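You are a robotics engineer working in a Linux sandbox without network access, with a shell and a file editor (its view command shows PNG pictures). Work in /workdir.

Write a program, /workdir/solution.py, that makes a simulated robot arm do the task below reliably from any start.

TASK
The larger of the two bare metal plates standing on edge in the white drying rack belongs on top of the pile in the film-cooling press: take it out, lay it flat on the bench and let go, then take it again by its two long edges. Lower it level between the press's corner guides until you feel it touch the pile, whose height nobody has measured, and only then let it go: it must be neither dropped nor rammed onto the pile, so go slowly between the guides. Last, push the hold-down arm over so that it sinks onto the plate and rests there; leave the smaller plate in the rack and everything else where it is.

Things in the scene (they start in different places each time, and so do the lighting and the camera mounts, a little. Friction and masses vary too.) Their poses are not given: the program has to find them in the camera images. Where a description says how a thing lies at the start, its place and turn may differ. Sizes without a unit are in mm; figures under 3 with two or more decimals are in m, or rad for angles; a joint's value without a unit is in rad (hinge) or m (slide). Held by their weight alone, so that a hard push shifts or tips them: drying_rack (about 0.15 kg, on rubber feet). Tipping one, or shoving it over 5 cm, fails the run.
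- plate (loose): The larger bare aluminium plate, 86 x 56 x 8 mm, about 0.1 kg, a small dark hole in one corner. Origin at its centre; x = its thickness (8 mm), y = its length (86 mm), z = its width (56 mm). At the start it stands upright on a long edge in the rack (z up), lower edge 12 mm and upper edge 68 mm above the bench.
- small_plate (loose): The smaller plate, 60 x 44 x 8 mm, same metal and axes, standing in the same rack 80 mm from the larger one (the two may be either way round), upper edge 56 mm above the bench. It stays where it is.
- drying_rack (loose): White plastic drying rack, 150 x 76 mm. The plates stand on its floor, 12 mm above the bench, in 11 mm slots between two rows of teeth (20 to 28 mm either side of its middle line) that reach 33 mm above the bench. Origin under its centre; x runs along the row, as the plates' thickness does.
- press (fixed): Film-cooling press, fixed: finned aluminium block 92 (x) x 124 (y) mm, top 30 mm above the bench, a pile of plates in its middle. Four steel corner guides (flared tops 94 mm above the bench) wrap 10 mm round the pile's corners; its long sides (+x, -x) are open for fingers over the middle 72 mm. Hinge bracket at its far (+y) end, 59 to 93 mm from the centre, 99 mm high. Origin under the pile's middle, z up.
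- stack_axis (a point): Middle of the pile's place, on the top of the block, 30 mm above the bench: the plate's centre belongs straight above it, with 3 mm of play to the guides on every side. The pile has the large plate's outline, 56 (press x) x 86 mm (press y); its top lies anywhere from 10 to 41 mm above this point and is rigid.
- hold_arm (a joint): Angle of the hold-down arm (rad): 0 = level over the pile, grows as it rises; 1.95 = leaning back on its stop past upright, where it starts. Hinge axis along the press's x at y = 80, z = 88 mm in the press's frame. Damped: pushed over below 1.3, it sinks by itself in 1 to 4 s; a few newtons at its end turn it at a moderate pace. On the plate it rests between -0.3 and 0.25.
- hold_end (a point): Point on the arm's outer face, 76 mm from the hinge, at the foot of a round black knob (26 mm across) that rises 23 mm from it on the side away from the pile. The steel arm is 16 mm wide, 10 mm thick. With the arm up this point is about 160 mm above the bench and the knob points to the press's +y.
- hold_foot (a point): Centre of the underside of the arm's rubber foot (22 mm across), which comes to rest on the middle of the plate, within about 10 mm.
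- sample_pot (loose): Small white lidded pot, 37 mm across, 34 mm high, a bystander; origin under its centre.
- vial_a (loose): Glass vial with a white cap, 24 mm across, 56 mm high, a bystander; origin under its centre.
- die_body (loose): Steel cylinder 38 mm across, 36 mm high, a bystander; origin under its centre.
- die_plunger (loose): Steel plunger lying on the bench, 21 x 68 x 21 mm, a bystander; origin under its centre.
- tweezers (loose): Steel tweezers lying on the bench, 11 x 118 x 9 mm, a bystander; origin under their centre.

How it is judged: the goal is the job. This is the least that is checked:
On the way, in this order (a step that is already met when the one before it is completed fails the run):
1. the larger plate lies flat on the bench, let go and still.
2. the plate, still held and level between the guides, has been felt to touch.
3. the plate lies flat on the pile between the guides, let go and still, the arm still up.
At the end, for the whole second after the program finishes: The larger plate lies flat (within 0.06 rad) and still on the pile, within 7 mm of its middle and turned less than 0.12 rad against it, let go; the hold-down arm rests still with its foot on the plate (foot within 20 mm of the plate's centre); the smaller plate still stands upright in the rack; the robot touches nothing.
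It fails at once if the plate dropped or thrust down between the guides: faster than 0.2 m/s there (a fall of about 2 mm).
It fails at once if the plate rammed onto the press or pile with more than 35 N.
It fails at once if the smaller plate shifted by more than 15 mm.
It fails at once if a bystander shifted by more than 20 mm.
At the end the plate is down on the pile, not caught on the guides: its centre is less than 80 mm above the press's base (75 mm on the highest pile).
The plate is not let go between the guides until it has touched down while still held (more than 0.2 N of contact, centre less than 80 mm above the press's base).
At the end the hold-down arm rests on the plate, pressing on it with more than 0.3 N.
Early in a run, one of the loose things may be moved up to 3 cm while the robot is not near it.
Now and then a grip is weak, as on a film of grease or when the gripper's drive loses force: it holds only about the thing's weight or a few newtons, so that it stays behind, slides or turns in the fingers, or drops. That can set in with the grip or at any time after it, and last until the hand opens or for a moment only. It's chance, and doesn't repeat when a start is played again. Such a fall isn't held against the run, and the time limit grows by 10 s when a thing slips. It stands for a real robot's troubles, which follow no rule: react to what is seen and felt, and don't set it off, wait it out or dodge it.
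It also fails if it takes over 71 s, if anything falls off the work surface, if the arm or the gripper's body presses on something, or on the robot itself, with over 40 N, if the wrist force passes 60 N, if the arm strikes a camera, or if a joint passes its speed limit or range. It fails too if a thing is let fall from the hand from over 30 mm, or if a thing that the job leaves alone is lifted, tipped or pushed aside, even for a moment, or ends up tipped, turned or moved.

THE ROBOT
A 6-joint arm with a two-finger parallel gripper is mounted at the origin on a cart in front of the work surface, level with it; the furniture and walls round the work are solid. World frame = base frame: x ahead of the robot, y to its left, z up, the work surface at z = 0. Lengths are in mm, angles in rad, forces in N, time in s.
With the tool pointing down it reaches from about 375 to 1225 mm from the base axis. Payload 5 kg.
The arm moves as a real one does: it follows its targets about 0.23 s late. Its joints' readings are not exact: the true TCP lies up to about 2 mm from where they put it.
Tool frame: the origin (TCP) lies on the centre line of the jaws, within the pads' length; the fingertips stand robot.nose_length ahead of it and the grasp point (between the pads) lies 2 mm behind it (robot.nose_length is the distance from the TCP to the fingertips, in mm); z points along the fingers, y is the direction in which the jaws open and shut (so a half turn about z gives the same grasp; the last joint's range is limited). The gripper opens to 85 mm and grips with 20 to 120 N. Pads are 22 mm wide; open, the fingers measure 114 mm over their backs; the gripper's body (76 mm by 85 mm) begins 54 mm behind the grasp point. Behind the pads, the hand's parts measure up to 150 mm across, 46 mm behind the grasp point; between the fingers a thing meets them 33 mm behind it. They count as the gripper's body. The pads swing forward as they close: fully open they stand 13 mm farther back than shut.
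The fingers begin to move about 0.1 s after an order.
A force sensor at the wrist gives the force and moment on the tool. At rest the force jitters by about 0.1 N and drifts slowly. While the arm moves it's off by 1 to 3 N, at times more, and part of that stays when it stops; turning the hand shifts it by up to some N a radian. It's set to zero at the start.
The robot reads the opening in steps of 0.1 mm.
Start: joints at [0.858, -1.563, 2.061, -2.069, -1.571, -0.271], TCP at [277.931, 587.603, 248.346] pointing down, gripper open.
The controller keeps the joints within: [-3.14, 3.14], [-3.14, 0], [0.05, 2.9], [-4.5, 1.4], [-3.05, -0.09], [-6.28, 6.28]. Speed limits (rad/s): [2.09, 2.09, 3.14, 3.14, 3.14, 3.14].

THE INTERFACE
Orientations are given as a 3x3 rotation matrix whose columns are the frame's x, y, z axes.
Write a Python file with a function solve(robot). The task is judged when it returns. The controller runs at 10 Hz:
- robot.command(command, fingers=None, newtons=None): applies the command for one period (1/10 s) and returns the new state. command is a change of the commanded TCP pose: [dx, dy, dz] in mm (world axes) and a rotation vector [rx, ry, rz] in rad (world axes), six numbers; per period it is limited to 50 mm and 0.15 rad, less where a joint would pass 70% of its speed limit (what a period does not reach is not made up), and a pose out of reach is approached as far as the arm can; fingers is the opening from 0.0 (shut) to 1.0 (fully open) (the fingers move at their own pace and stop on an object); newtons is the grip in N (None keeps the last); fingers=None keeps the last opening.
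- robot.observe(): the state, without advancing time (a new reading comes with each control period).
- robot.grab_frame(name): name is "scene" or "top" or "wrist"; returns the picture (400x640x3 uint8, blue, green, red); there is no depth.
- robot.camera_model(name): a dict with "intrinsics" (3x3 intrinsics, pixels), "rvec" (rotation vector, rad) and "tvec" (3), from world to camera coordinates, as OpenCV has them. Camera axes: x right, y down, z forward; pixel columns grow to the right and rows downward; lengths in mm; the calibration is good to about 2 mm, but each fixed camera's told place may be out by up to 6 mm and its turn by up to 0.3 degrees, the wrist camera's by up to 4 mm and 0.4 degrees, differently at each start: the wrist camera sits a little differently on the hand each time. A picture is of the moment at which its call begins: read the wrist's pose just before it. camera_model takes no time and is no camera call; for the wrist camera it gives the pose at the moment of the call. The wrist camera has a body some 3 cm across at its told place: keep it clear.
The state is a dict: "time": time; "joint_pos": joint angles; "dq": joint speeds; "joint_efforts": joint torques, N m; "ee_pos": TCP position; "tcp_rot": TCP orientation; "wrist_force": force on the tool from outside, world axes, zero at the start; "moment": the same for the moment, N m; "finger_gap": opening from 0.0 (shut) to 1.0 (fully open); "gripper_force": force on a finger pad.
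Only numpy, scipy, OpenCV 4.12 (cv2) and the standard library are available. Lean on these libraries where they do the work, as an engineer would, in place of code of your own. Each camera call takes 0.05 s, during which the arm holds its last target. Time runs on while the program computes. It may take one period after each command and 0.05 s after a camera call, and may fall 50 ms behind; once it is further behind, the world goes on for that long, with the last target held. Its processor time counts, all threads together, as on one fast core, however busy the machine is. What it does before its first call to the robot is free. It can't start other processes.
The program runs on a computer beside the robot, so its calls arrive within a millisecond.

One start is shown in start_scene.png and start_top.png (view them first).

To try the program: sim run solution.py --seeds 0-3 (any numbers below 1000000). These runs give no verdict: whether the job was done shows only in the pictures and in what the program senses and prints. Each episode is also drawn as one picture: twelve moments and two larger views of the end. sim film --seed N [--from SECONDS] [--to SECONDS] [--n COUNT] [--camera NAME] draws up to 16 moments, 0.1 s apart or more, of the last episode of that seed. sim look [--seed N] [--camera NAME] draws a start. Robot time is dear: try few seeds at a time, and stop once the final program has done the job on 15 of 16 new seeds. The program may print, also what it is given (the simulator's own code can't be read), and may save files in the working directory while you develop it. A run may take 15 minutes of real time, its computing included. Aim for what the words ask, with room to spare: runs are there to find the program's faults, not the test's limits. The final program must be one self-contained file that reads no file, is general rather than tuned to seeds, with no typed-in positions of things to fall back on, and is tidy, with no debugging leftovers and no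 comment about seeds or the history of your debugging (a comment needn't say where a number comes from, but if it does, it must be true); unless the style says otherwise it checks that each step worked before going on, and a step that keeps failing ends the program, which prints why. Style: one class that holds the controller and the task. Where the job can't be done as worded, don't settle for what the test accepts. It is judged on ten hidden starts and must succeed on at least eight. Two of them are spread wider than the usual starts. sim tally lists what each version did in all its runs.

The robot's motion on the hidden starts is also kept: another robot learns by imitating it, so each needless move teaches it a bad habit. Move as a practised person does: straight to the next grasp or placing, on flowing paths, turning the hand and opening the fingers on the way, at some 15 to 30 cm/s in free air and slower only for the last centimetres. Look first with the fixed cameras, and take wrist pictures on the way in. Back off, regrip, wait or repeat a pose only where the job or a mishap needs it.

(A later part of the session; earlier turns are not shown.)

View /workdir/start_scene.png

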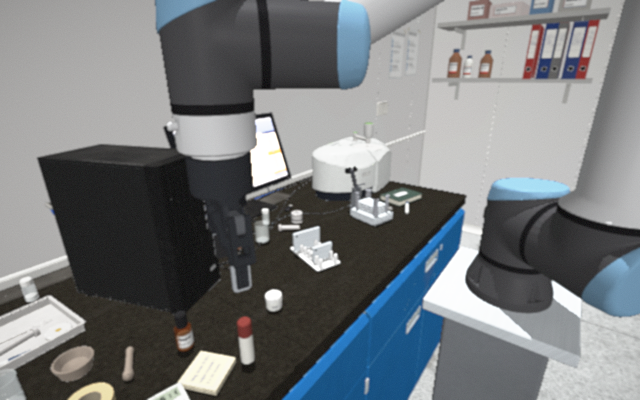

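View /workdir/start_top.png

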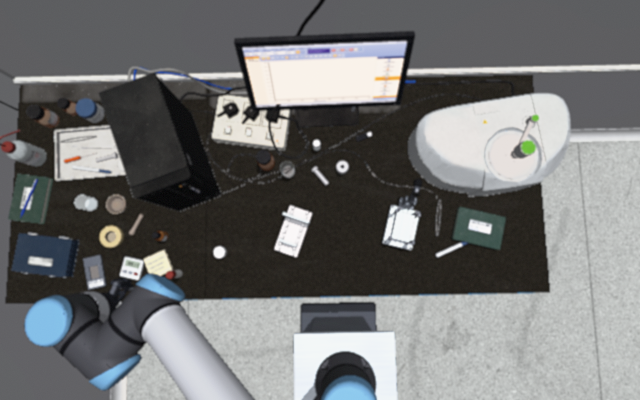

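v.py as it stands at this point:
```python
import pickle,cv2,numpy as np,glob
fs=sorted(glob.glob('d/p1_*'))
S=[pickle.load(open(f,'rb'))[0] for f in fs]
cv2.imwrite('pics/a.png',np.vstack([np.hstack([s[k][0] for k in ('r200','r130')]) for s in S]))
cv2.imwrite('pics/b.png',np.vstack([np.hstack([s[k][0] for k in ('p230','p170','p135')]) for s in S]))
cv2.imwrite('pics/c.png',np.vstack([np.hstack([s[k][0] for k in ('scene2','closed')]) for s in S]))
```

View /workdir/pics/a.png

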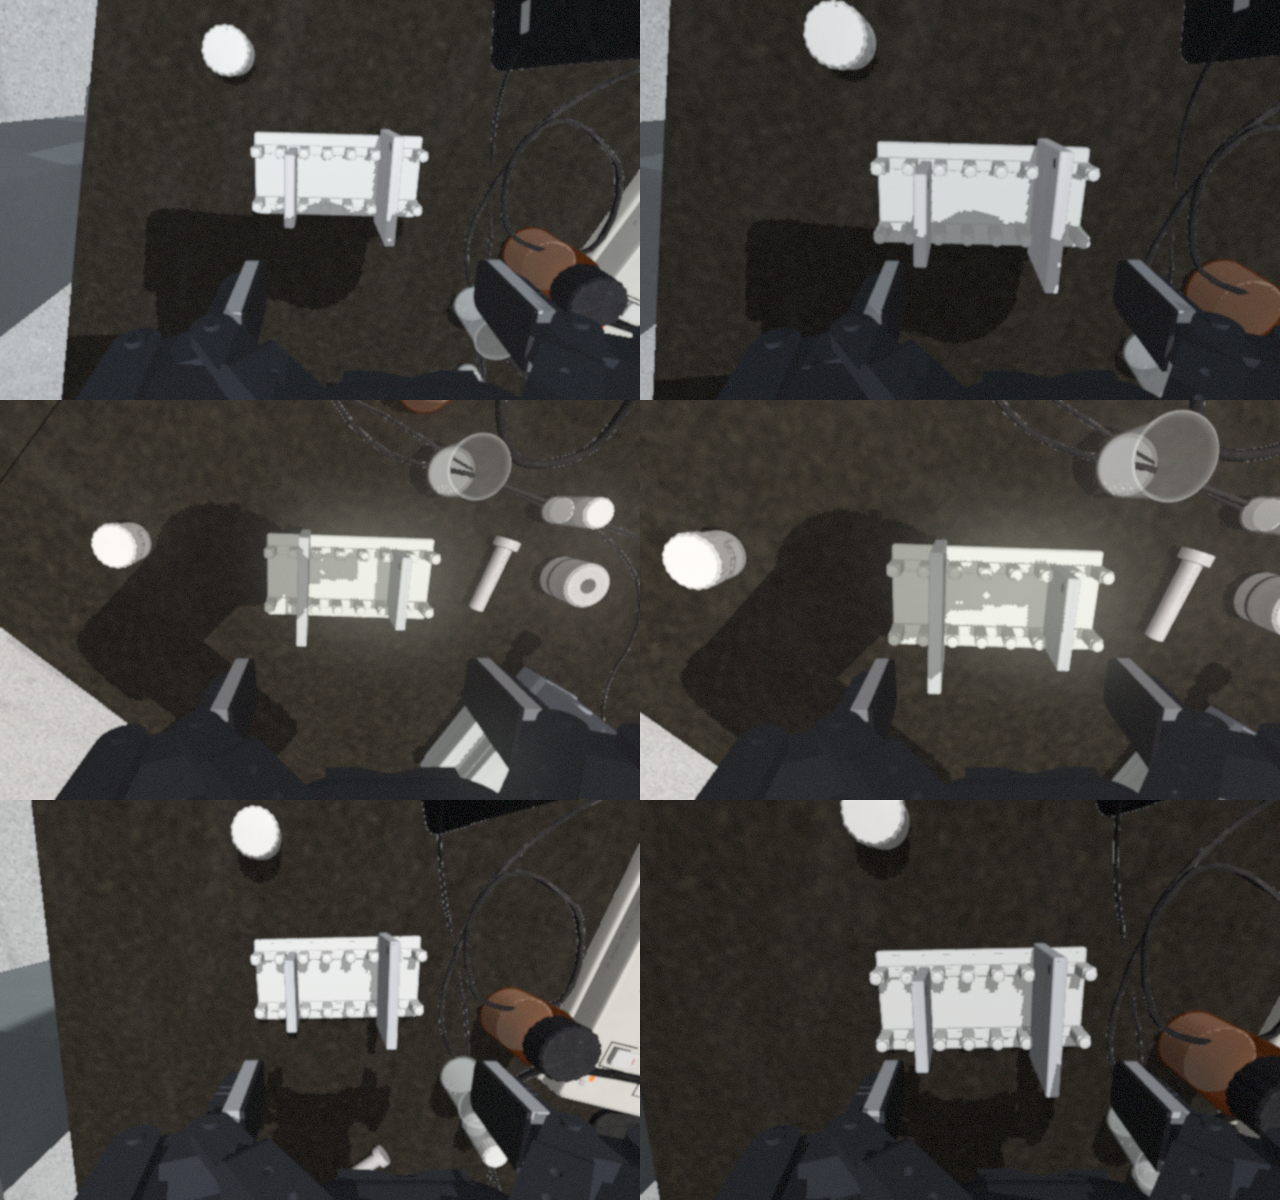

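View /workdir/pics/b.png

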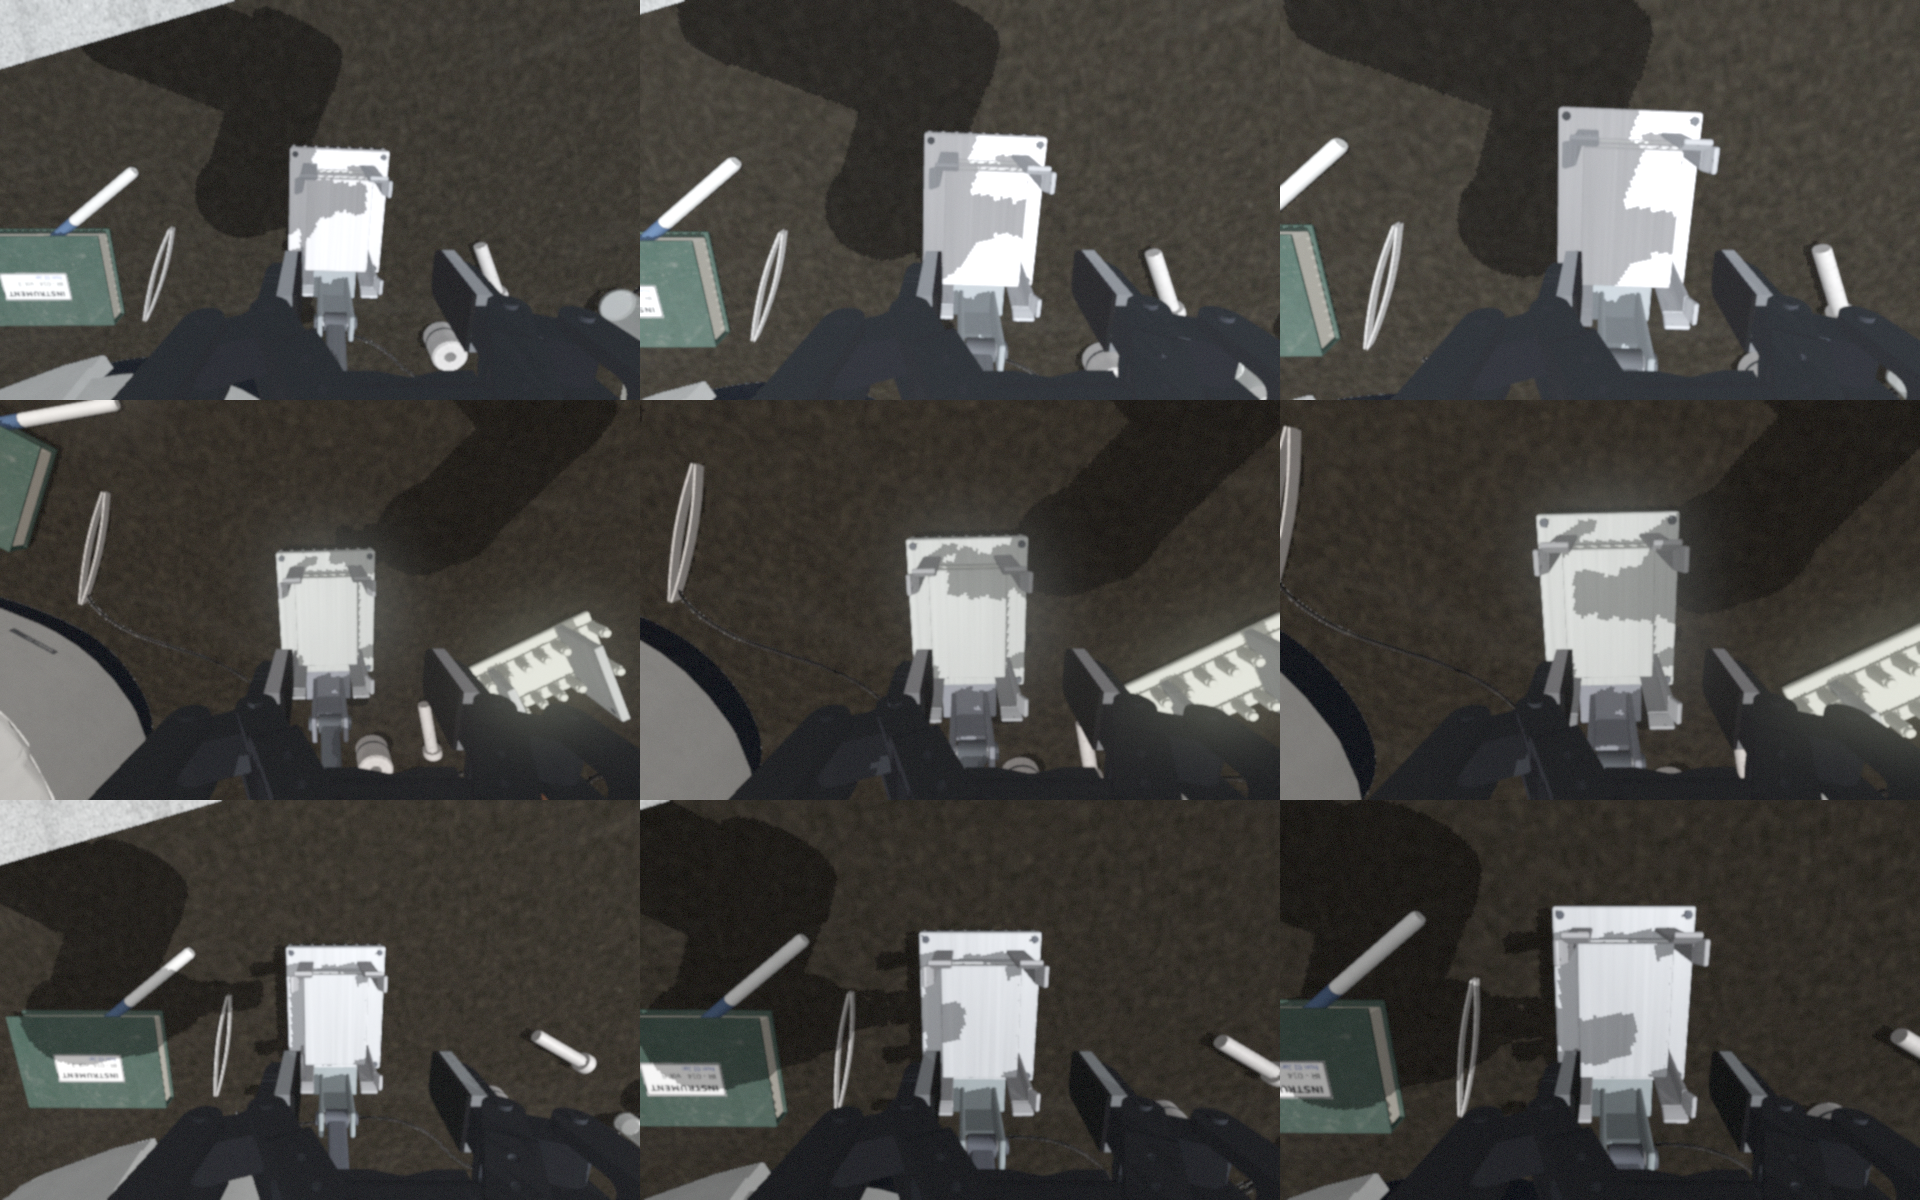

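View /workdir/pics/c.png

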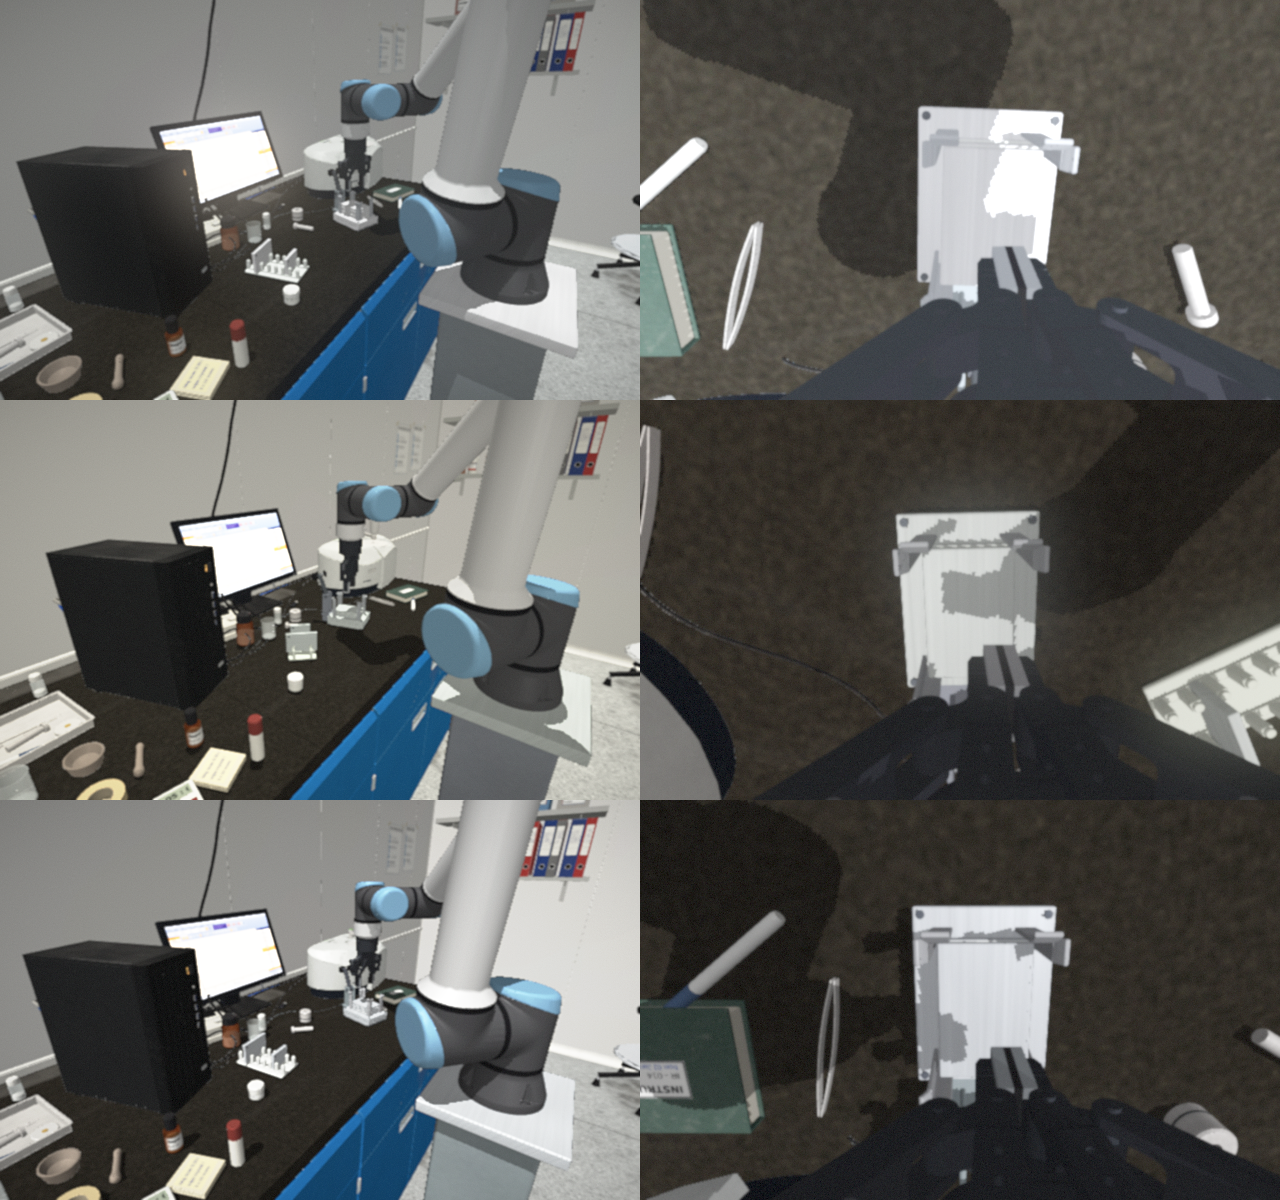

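```bash
cd /workdir; cat > v.py <<'E'
import pickle,cv2,numpy as np,glob
T=[]
for k in range(12):
    im=pickle.load(open(f'd/s_{k}.pkl','rb'))['wrist'][0]
    T.append(cv2.resize(np.hstack([im[245:345,205:285],im[245:345,465:565]]),None,fx=3,fy=3,interpolation=cv2.INTER_CUBIC))
cv2.imwrite('pics/a.png',np.vstack([np.hstack(T[i:i+3]) for i in range(0,12,3)]))
fs=sorted(glob.glob('d/p1_*'))
S=[pickle.load(open(f,'rb'))[0] for f in fs]
z=lambda im:cv2.resize(im,None,fx=3,fy=3,interpolation=cv2.INTER_CUBIC)
cv2.imwrite('pics/b.png',np.vstack([np.hstack([z(S[2]['p135'][0][90:390,230:510]),z(S[2]['r130'][0][90:390,210:570])]),np.hstack([z(S[1]['p230'][0][90:390,230:510]),z(S[1]['r130'][0][90:390,210:570])])]))
log=pickle.load(open(fs[0],'rb'))[1]
np.set_printoptions(precision=2,suppress=True,linewidth=200)
for p,R,s in log: print(round(s['time'],2),p,s['ee_pos']-p,s['wrist_force'],s['moment'],round(s['finger_gap']*85,1),s['joint_pos'])
E
python3 v.py
```

View /workdir/pics/a.png

View /workdir/pics/b.png

```text
0.38 [279.25 585.65 248.05] [-1.23  1.84  0.29] [-0.26  0.26  0.35] [0.01 0.02 0.  ] 84.9 [ 0.86 -1.56  2.06 -2.07 -1.57 -0.27]
0.47 [283.06 580.05 247.21] [-4.42  6.55  1.01] [-0.05  0.1  -0.24] [ 0.03  0.02 -0.  ] 84.9 [ 0.86 -1.56  2.06 -2.07 -1.57 -0.28]
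0.57 [289.09 571.18 245.89] [-8.53 12.63  1.91] [-0.95  1.04 -0.63] [ 0.05  0.05 -0.  ] 84.9 [ 0.85 -1.57  2.07 -2.07 -1.57 -0.29]
0.68 [297.11 559.39 244.12] [-12.83  19.01   2.85] [-1.39  0.84  0.45] [0.06 0.04 0.  ] 84.9 [ 0.84 -1.57  2.07 -2.07 -1.57 -0.31]
0.78 [306.86 545.04 241.98] [-16.87  25.14   3.79] [-1.47  0.71  0.77] [ 0.05  0.05 -0.  ] 84.9 [ 0.82 -1.58  2.08 -2.07 -1.57 -0.34]
0.88 [318.11 528.51 239.51] [-20.55  30.64   4.55] [-0.59  0.23 -0.67] [0.05 0.05 0.  ] 84.9 [ 0.8  -1.59  2.09 -2.08 -1.57 -0.39]
0.97 [330.59 510.16 236.77] [-23.62  35.57   5.38] [-1.63 -0.02 -0.48] [ 0.05  0.04 -0.  ] 84.9 [ 0.78 -1.6   2.11 -2.08 -1.57 -0.44]
1.07 [344.07 490.34 233.81] [-26.2   39.71   6.04] [-0.55  1.57  0.25] [ 0.04  0.03 -0.  ] 84.9 [ 0.75 -1.61  2.12 -2.08 -1.57 -0.51]
1.18 [358.29 469.44 230.69] [-28.29  43.05   6.52] [-0.31 -0.45  0.08] [0.04 0.03 0.  ] 84.9 [ 0.71 -1.62  2.14 -2.09 -1.57 -0.58]
1.27 [373.   447.8  227.45] [-29.82  45.61   6.9 ] [-1.14  0.26 -0.11] [0.02 0.03 0.  ] 84.9 [ 0.67 -1.63  2.16 -2.09 -1.57 -0.67]
1.38 [387.96 425.8  224.17] [-30.84  47.35   7.13] [-0.55  1.78 -1.15] [0.03 0.02 0.  ] 84.9 [ 0.63 -1.65  2.18 -2.1  -1.57 -0.75]
1.48 [402.93 403.79 220.88] [-31.35  48.31   7.27] [-0.29  0.49  0.4 ] [0.   0.02 0.  ] 84.9 [ 0.58 -1.66  2.19 -2.1  -1.57 -0.84]
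1.57 [417.64 382.16 217.65] [-31.36  48.46   7.27] [-1.11  0.54 -0.21] [0.01 0.02 0.  ] 84.9 [ 0.53 -1.67  2.21 -2.11 -1.57 -0.94]
1.68 [431.86 361.25 214.53] [-30.85  47.8    7.15] [-0.7  -0.6  -0.08] [ 0.    0.02 -0.  ] 84.9 [ 0.49 -1.67  2.22 -2.12 -1.57 -1.03]
1.77 [445.34 341.43 211.57] [-29.84  46.3    6.9 ] [-1.05  1.31 -0.62] [-0.01  0.01 -0.  ] 84.9 [ 0.44 -1.68  2.23 -2.12 -1.57 -1.12]
1.88 [457.82 323.08 208.82] [-28.35  43.98   6.53] [-0.16 -0.29  0.11] [-0.01  0.    0.01] 84.9 [ 0.39 -1.68  2.24 -2.13 -1.57 -1.22]
1.98 [469.07 306.55 206.36] [-26.32  40.85   6.04] [-0.61 -1.11 -0.1 ] [-0.02  0.   -0.  ] 84.9 [ 0.35 -1.68  2.24 -2.13 -1.57 -1.3 ]
2.08 [478.82 292.2  204.21] [-23.76  36.86   5.46] [-0.47 -0.29 -0.44] [-0.03  0.    0.  ] 84.9 [ 0.31 -1.68  2.25 -2.14 -1.57 -1.38]
2.17 [486.84 280.41 202.45] [-20.68  32.05   4.73] [-1.66 -0.22 -0.02] [-0.04 -0.    0.  ] 84.9 [ 0.28 -1.68  2.25 -2.15 -1.57 -1.45]
2.27 [492.87 271.54 201.13] [-17.07  26.41   3.89] [0.35 0.25 0.34] [-0.05 -0.01 -0.  ] 84.9 [ 0.24 -1.68  2.25 -2.15 -1.57 -1.51]
2.38 [496.68 265.94 200.29] [-12.91  19.95   2.94] [-1.26 -0.81 -0.09] [-0.06 -0.02  0.  ] 84.9 [ 0.22 -1.67  2.26 -2.15 -1.57 -1.57]
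2.48 [498. 264. 200.] [-8.16 12.66  1.86] [-0.97 -0.19 -0.26] [-0.07 -0.02 -0.  ] 84.9 [ 0.2  -1.67  2.26 -2.16 -1.57 -1.61]
2.58 [498. 264. 200.] [-4.18  6.54  0.95] [-0.82 -0.56  0.04] [-0.06 -0.01  0.  ] 84.9 [ 0.19 -1.67  2.26 -2.16 -1.57 -1.63]
2.67 [498. 264. 200.] [-2.    3.15  0.46] [-0.54 -0.11 -0.34] [-0.04  0.   -0.  ] 84.9 [ 0.18 -1.67  2.26 -2.16 -1.57 -1.65]
2.77 [498. 264. 200.] [-0.93  1.47  0.2 ] [-0.53 -0.13 -0.66] [-0.02  0.02 -0.  ] 84.9 [ 0.18 -1.67  2.26 -2.16 -1.57 -1.65]
2.88 [498. 264. 200.] [-0.42  0.68  0.08] [-0.8  -0.26 -0.23] [-0.    0.03 -0.01] 84.9 [ 0.17 -1.67  2.26 -2.16 -1.57 -1.66]
3.02 [498.   264.   196.99] [-0.1   0.21  2.91] [-0.83 -0.16  0.34] [-0.    0.03 -0.01] 84.9 [ 0.17 -1.67  2.26 -2.16 -1.57 -1.66]
3.12 [498.   264.   189.06] [0.04 0.12 9.53] [-0.69  0.17  0.18] [-0.    0.02 -0.  ] 84.9 [ 0.17 -1.66  2.26 -2.17 -1.57 -1.66]
3.23 [498.   264.   177.85] [ 0.14  0.09 16.78] [-0.8  -0.73  0.62] [0.   0.02 0.01] 84.9 [ 0.17 -1.66  2.26 -2.17 -1.57 -1.66]
3.33 [498. 264. 165.] [ 0.23  0.08 22.45] [-0.12 -0.85  0.1 ] [ 0.    0.02 -0.  ] 84.9 [ 0.17 -1.65  2.27 -2.19 -1.57 -1.66]
3.42 [498.   264.   152.15] [ 0.32  0.08 25.61] [-1.29 -0.12  0.73] [-0.    0.03  0.01] 84.9 [ 0.17 -1.64  2.28 -2.21 -1.57 -1.66]
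3.52 [498.   264.   140.94] [ 0.33  0.08 25.53] [-0.25 -0.07 -0.64] [-0.    0.03 -0.  ] 84.9 [ 0.17 -1.62  2.29 -2.24 -1.57 -1.66]
3.62 [498.   264.   133.01] [ 0.29  0.07 22.04] [-1.3  -0.35 -1.23] [-0.01  0.03 -0.  ] 84.9 [ 0.17 -1.61  2.3  -2.27 -1.57 -1.66]
3.73 [498. 264. 130.] [ 0.2   0.02 15.04] [-1.61 -0.18 -0.35] [-0.01  0.02  0.  ] 84.9 [ 0.17 -1.59  2.31 -2.29 -1.57 -1.66]
3.83 [498. 264. 130.] [0.06 0.02 7.91] [-0.27 -0.28 -0.35] [-0.01  0.02 -0.  ] 84.9 [ 0.17 -1.58  2.32 -2.31 -1.57 -1.66]
3.92 [498. 264. 130.] [-0.   -0.01  3.76] [-1.02  0.11 -0.58] [ 0.    0.03 -0.  ] 84.9 [ 0.17 -1.58  2.32 -2.32 -1.57 -1.66]
4.03 [498. 264. 130.] [-0.01 -0.    1.74] [-1.03  0.23 -0.1 ] [ 0.01  0.02 -0.  ] 84.9 [ 0.17 -1.57  2.32 -2.32 -1.57 -1.66]
4.12 [498. 264. 130.] [-0.    0.01  0.81] [-0.91 -0.21 -0.06] [0.   0.03 0.  ] 84.9 [ 0.17 -1.57  2.32 -2.32 -1.57 -1.66]
4.28 [498.   264.   133.01] [-0.03  0.   -2.63] [-0.71 -0.   -0.04] [-0.    0.03 -0.  ] 84.9 [ 0.17 -1.57  2.32 -2.32 -1.57 -1.66]
4.38 [498.   264.   140.94] [-0.09 -0.01 -9.39] [-1.09  0.32 -0.5 ] [-0.01  0.02  0.  ] 84.9 [ 0.17 -1.57  2.32 -2.32 -1.57 -1.66]
4.47 [498.   264.   152.15] [ -0.09  -0.01 -16.72] [-0.54  0.53 -1.09] [-0.    0.03  0.  ] 84.9 [ 0.17 -1.58  2.32 -2.31 -1.57 -1.66]
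4.58 [498. 264. 165.] [ -0.02  -0.01 -22.55] [-0.77  0.13 -0.92] [-0.    0.02 -0.  ] 84.9 [ 0.17 -1.59  2.31 -2.29 -1.57 -1.66]
4.67 [498.   264.   177.85] [  0.11   0.02 -25.71] [-0.83 -0.94 -0.59] [-0.    0.03 -0.01] 84.9 [ 0.17 -1.6   2.3  -2.27 -1.57 -1.66]
4.78 [498.   264.   189.06] [  0.26   0.05 -25.69] [-1.38 -0.77  0.04] [-0.01  0.02 -0.  ] 84.9 [ 0.17 -1.62  2.29 -2.25 -1.57 -1.66]
4.88 [498.   264.   196.99] [  0.34   0.07 -22.22] [-0.79 -0.77  0.04] [ 0.01  0.02 -0.  ] 84.9 [ 0.17 -1.63  2.28 -2.22 -1.57 -1.66]
4.97 [498. 264. 200.] [  0.36   0.09 -15.18] [-0.67 -0.56  0.27] [ 0.    0.02 -0.  ] 84.9 [ 0.17 -1.65  2.27 -2.2  -1.57 -1.66]
5.08 [497.71 262.29 200.14] [ 0.6   1.71 -8.07] [-0.71 -0.4  -0.33] [-0.    0.03  0.01] 84.9 [ 0.17 -1.66  2.27 -2.18 -1.57 -1.66]
5.17 [496.86 257.35 200.55] [ 1.22  5.82 -4.27] [-1.04 -0.71 -0.2 ] [0.03 0.02 0.  ] 72.9 [ 0.17 -1.66  2.26 -2.17 -1.57 -1.66]
5.28 [495.51 249.47 201.19] [ 2.05 11.2  -2.65] [-0.75 -0.24 -0.11] [ 0.05  0.01 -0.  ] 58.8 [ 0.17 -1.67  2.26 -2.17 -1.57 -1.67]
5.38 [493.7  238.91 202.06] [ 3.   16.9  -2.15] [-0.87  0.65  0.02] [0.06 0.02 0.  ] 56.0 [ 0.16 -1.67  2.26 -2.16 -1.57 -1.7 ]
5.47 [491.49 225.97 203.12] [ 3.98 22.43 -2.15] [-1.   0.3  0.2] [ 0.06  0.02 -0.01] 56.0 [ 0.15 -1.68  2.27 -2.16 -1.57 -1.73]
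5.58 [488.91 210.93 204.35] [ 4.93 27.57 -2.34] [-1.31  0.33  0.65] [ 0.05  0.02 -0.01] 56.0 [ 0.13 -1.7   2.28 -2.15 -1.57 -1.78]
5.67 [486.02 194.05 205.74] [ 5.82 32.14 -2.59] [-0.12  0.36  0.65] [ 0.04  0.02 -0.01] 56.0 [ 0.1  -1.71  2.29 -2.15 -1.57 -1.84]
5.78 [482.86 175.64 207.25] [ 6.63 36.11 -2.85] [-0.68 -0.86  0.36] [ 0.03  0.02 -0.  ] 56.0 [ 0.08 -1.73  2.3  -2.14 -1.57 -1.91]
5.88 [479.49 155.96 208.86] [ 7.35 39.5  -3.08] [-0.55 -0.79  0.88] [0.03 0.03 0.  ] 56.0 [ 0.04 -1.75  2.31 -2.14 -1.57 -1.98]
5.97 [475.95 135.29 210.56] [ 7.93 42.28 -3.31] [-0.38 -0.75  0.71] [ 0.04  0.03 -0.01] 56.0 [ 0.01 -1.77  2.32 -2.13 -1.57 -2.07]
6.08 [472.29 113.93 212.31] [ 8.47 44.45 -3.42] [-1.08  0.89  0.55] [0.01 0.02 0.  ] 56.0 [-0.03 -1.79  2.34 -2.12 -1.57 -2.17]
6.17 [468.56  92.14 214.1 ] [ 8.86 46.01 -3.53] [-2.04 -0.63  1.6 ] [0.01 0.03 0.  ] 56.0 [-0.08 -1.81  2.35 -2.11 -1.57 -2.27]
6.28 [464.8   70.21 215.9 ] [ 9.08 46.99 -3.65] [-2.65 -0.58  0.11] [-0.    0.04 -0.  ] 56.0 [-0.12 -1.83  2.36 -2.1  -1.57 -2.37]
6.38 [461.07  48.43 217.69] [ 9.24 47.34 -3.68] [-0.8  -0.66 -0.44] [-0.01  0.03 -0.01] 56.0 [-0.17 -1.85  2.37 -2.09 -1.57 -2.48]
6.47 [457.41  27.06 219.44] [ 9.23 47.12 -3.69] [-2.14 -0.48  0.24] [-0.02  0.03 -0.  ] 56.0 [-0.22 -1.87  2.38 -2.08 -1.57 -2.59]
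6.58 [453.87   6.4  221.14] [ 9.12 46.28 -3.63] [-2.53 -1.29 -0.04] [-0.03  0.04 -0.  ] 56.0 [-0.27 -1.88  2.38 -2.07 -1.57 -2.71]
6.67 [450.5  -13.28 222.75] [ 8.85 44.85 -3.56] [-0.89 -1.16  0.65] [-0.03  0.05 -0.  ] 56.0 [-0.32 -1.9   2.39 -2.06 -1.57 -2.82]
6.78 [447.35 -31.7  224.26] [ 8.45 42.82 -3.42] [-1.71 -1.32 -0.27] [-0.03  0.05 -0.01] 56.0 [-0.37 -1.91  2.39 -2.05 -1.57 -2.92]
6.88 [444.45 -48.57 225.65] [ 7.92 40.16 -3.23] [-0.7  -1.37  1.4 ] [-0.04  0.04 -0.01] 56.0 [-0.41 -1.92  2.4  -2.05 -1.57 -3.02]
6.97 [441.88 -63.62 226.88] [ 7.26 36.88 -2.98] [-1.22 -1.14  0.68] [-0.05  0.04 -0.01] 56.0 [-0.46 -1.93  2.4  -2.04 -1.57 -3.12]
7.08 [439.66 -76.56 227.94] [ 6.48 32.98 -2.68] [-1.52 -1.14  0.79] [-0.06  0.05 -0.01] 56.0 [-0.5  -1.93  2.4  -2.04 -1.57 -3.21]
7.17 [437.85 -87.11 228.81] [ 5.57 28.44 -2.32] [-2.03 -0.59  0.61] [-0.07  0.05 -0.01] 56.0 [-0.53 -1.94  2.4  -2.03 -1.57 -3.29]
7.28 [436.5  -95.   229.45] [ 4.54 23.27 -1.88] [-1.69 -1.62 -0.54] [-0.09  0.05 -0.01] 56.0 [-0.56 -1.94  2.4  -2.03 -1.57 -3.35]
7.38 [435.66 -99.94 229.86] [ 3.4  17.47 -1.42] [-0.89 -1.2  -0.03] [-0.09  0.04 -0.  ] 56.0 [-0.59 -1.94  2.4  -2.03 -1.57 -3.41]
7.47 [ 435.36 -101.65  230.  ] [ 2.18 11.04 -0.88] [-1.74 -0.95  0.06] [-0.09  0.05  0.  ] 56.0 [-0.6  -1.94  2.39 -2.02 -1.57 -3.45]
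7.58 [ 435.36 -101.65  230.  ] [ 1.16  5.69 -0.44] [-1.16 -1.09 -0.46] [-0.09  0.05 -0.  ] 56.0 [-0.62 -1.94  2.39 -2.02 -1.57 -3.48]
7.67 [ 435.36 -101.65  230.  ] [ 0.56  2.72 -0.2 ] [-1.78 -1.2  -0.07] [-0.07  0.05 -0.02] 56.0 [-0.62 -1.94  2.39 -2.02 -1.57 -3.49]
7.78 [ 435.36 -101.65  230.  ] [ 0.27  1.27 -0.08] [-1.43 -0.98 -0.  ] [-0.06  0.05 -0.  ] 56.0 [-0.63 -1.94  2.39 -2.02 -1.57 -3.5 ]
7.88 [ 435.36 -101.65  230.  ] [ 0.12  0.59 -0.04] [-1.28 -0.76 -0.04] [-0.03  0.04 -0.  ] 56.0 [-0.63 -1.94  2.39 -2.02 -1.57 -3.51]
8.03 [ 436.19 -101.87  227.42] [-0.74  0.39  2.46] [-1.36 -1.12  0.05] [-0.03  0.05 -0.  ] 56.0 [-0.63 -1.94  2.39 -2.02 -1.57 -3.51]
8.12 [ 438.38 -102.46  220.62] [-2.52  0.81  8.09] [-1.78 -0.9   0.56] [-0.03  0.06 -0.01] 56.0 [-0.63 -1.94  2.39 -2.03 -1.57 -3.51]
8.22 [ 441.48 -103.29  211.02] [-4.46  1.21 14.38] [-1.75 -0.86  0.97] [-0.04  0.05 -0.01] 56.0 [-0.63 -1.93  2.4  -2.04 -1.57 -3.51]
8.32 [ 445.02 -104.24  200.  ] [-5.99  1.57 19.33] [-1.49 -2.17  0.9 ] [-0.05  0.06 -0.  ] 56.0 [-0.63 -1.92  2.4  -2.05 -1.57 -3.51]
8.43 [ 448.57 -105.19  188.98] [-6.82  1.74 22.01] [-1.62 -1.42  0.72] [-0.04  0.06 -0.01] 56.0 [-0.62 -1.9   2.41 -2.08 -1.57 -3.5 ]
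8.53 [ 451.66 -106.01  179.38] [-6.8   1.71 21.97] [-1.65 -0.27 -0.33] [-0.03  0.05  0.  ] 56.0 [-0.62 -1.89  2.42 -2.1  -1.57 -3.5 ]
8.62 [ 453.85 -106.6   172.58] [-5.88  1.47 18.99] [-1.29 -2.32 -0.74] [-0.04  0.04 -0.02] 56.0 [-0.62 -1.87  2.42 -2.13 -1.57 -3.5 ]
8.72 [ 454.68 -106.82  170.  ] [-4.04  1.   12.98] [-0.54 -1.08  0.22] [-0.05  0.03 -0.01] 56.0 [-0.62 -1.85  2.43 -2.15 -1.57 -3.5 ]
8.82 [ 454.68 -106.82  170.  ] [-2.15  0.53  6.81] [-1.34 -0.95 -1.19] [-0.04  0.02 -0.  ] 56.0 [-0.61 -1.83  2.44 -2.17 -1.57 -3.49]
8.93 [ 454.68 -106.82  170.  ] [-1.09  0.28  3.25] [-1.69 -1.28  0.16] [-0.05  0.03 -0.  ] 56.0 [-0.61 -1.83  2.44 -2.18 -1.57 -3.49]
9.03 [ 454.68 -106.82  170.  ] [-0.5   0.13  1.56] [-1.43 -1.29  0.24] [-0.05  0.03 -0.01] 56.0 [-0.61 -1.82  2.44 -2.19 -1.57 -3.49]
9.12 [ 454.68 -106.82  170.  ] [-0.24  0.09  0.69] [-1.44 -1.15  0.26] [-0.05  0.05  0.01] 56.0 [-0.61 -1.82  2.44 -2.19 -1.57 -3.49]
9.28 [ 455.51 -107.05  168.5 ] [-0.85  0.23  1.66] [-1.49 -1.02  0.36] [-0.04  0.06 -0.01] 56.0 [-0.61 -1.82  2.44 -2.19 -1.57 -3.49]
9.38 [ 457.7  -107.63  164.53] [-2.6   0.71  4.84] [-1.46 -1.06  0.42] [-0.03  0.06 -0.01] 56.0 [-0.61 -1.82  2.44 -2.19 -1.57 -3.49]
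9.47 [ 460.79 -108.46  158.93] [-4.55  1.2   8.41] [-1.51 -1.28  0.63] [-0.03  0.06 -0.01] 56.0 [-0.61 -1.81  2.44 -2.2  -1.57 -3.49]
9.57 [ 464.34 -109.41  152.5 ] [-6.1   1.62 11.3 ] [-1.2  -1.16  0.07] [-0.04  0.05 -0.  ] 56.0 [-0.61 -1.8   2.44 -2.21 -1.57 -3.49]
9.68 [ 467.89 -110.36  146.07] [-6.96  1.83 12.88] [-1.13 -1.64  0.82] [-0.05  0.05 -0.01] 56.0 [-0.61 -1.79  2.44 -2.23 -1.57 -3.49]
9.78 [ 470.98 -111.19  140.47] [-6.96  1.84 12.87] [-1.46 -0.93  0.1 ] [-0.04  0.05 -0.01] 56.0 [-0.61 -1.77  2.44 -2.24 -1.57 -3.48]
9.88 [ 473.17 -111.78  136.5 ] [-6.03  1.58 11.14] [-1.72 -0.87  0.08] [-0.04  0.04 -0.01] 56.0 [-0.6  -1.76  2.45 -2.26 -1.57 -3.48]
9.97 [ 474. -112.  135.] [-4.15  1.08  7.63] [-2.23 -0.79 -0.27] [-0.05  0.03 -0.02] 56.0 [-0.6  -1.74  2.45 -2.27 -1.57 -3.48]
10.07 [ 474. -112.  135.] [-2.22  0.59  4.01] [-1.45 -0.69 -0.17] [-0.04  0.03 -0.01] 56.0 [-0.6  -1.73  2.45 -2.28 -1.57 -3.48]
10.18 [ 474. -112.  135.] [-1.1   0.3   1.95] [-1.34 -0.8  -0.01] [-0.04  0.02 -0.  ] 56.0 [-0.6  -1.73  2.45 -2.29 -1.57 -3.48]
10.28 [ 474. -112.  135.] [-0.52  0.14  0.9 ] [-1.56 -1.34  0.08] [-0.04  0.04 -0.  ] 56.0 [-0.6  -1.72  2.45 -2.29 -1.57 -3.48]
10.38 [ 474. -112.  135.] [-0.24  0.08  0.41] [-1.33 -1.22  0.13] [-0.04  0.05  0.  ] 56.0 [-0.6  -1.72  2.45 -2.3  -1.57 -3.48]
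10.57 [ 474. -112.  135.] [-0.05  0.05  0.08] [-1.56 -1.15  0.17] [-0.03  0.04 -0.01] 56.0 [-0.6  -1.72  2.45 -2.3  -1.57 -3.48]
10.68 [ 474. -112.  135.] [-0.02  0.01  0.05] [-1.45 -1.05  0.11] [-0.04  0.04 -0.  ] 42.9 [-0.6  -1.72  2.45 -2.3  -1.57 -3.48]
10.78 [ 474. -112.  135.] [-0.01 -0.    0.02] [-1.35 -1.03  0.03] [-0.04  0.05 -0.  ] 27.9 [-0.6  -1.72  2.45 -2.3  -1.57 -3.48]
10.88 [ 474. -112.  135.] [-0.    0.01  0.02] [-1.35 -1.06  0.09] [-0.04  0.04 -0.01] 12.9 [-0.6  -1.72  2.45 -2.3  -1.57 -3.48]
10.97 [ 474. -112.  135.] [-0.01  0.02  0.  ] [-1.41 -1.29  0.11] [-0.05  0.04 -0.01] 0.3 [-0.6  -1.72  2.45 -2.3  -1.57 -3.48]
11.07 [ 474. -112.  135.] [0.   0.01 0.01] [-1.55 -1.02  0.02] [-0.05  0.04 -0.01] 0.0 [-0.6  -1.72  2.45 -2.3  -1.57 -3.48]
11.18 [ 474. -112.  135.] [0.   0.02 0.  ] [-1.54 -1.18  0.02] [-0.05  0.04 -0.01] 0.0 [-0.6  -1.72  2.45 -2.3  -1.57 -3.48]
11.28 [ 474. -112.  135.] [0.01 0.02 0.01] [-1.58 -1.08  0.04] [-0.05  0.04 -0.  ] 0.0 [-0.6  -1.72  2.45 -2.3  -1.57 -3.48]
11.38 [ 474. -112.  135.] [-0.    0.02  0.  ] [-1.45 -1.27 -0.02] [-0.04  0.04 -0.01] 0.0 [-0.6  -1.72  2.45 -2.3  -1.57 -3.48]
11.47 [ 474. -112.  135.] [-0.01  0.02  0.01] [-1.38 -1.09  0.01] [-0.04  0.04 -0.01] 0.0 [-0.6  -1.72  2.45 -2.3  -1.57 -3.48]
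```

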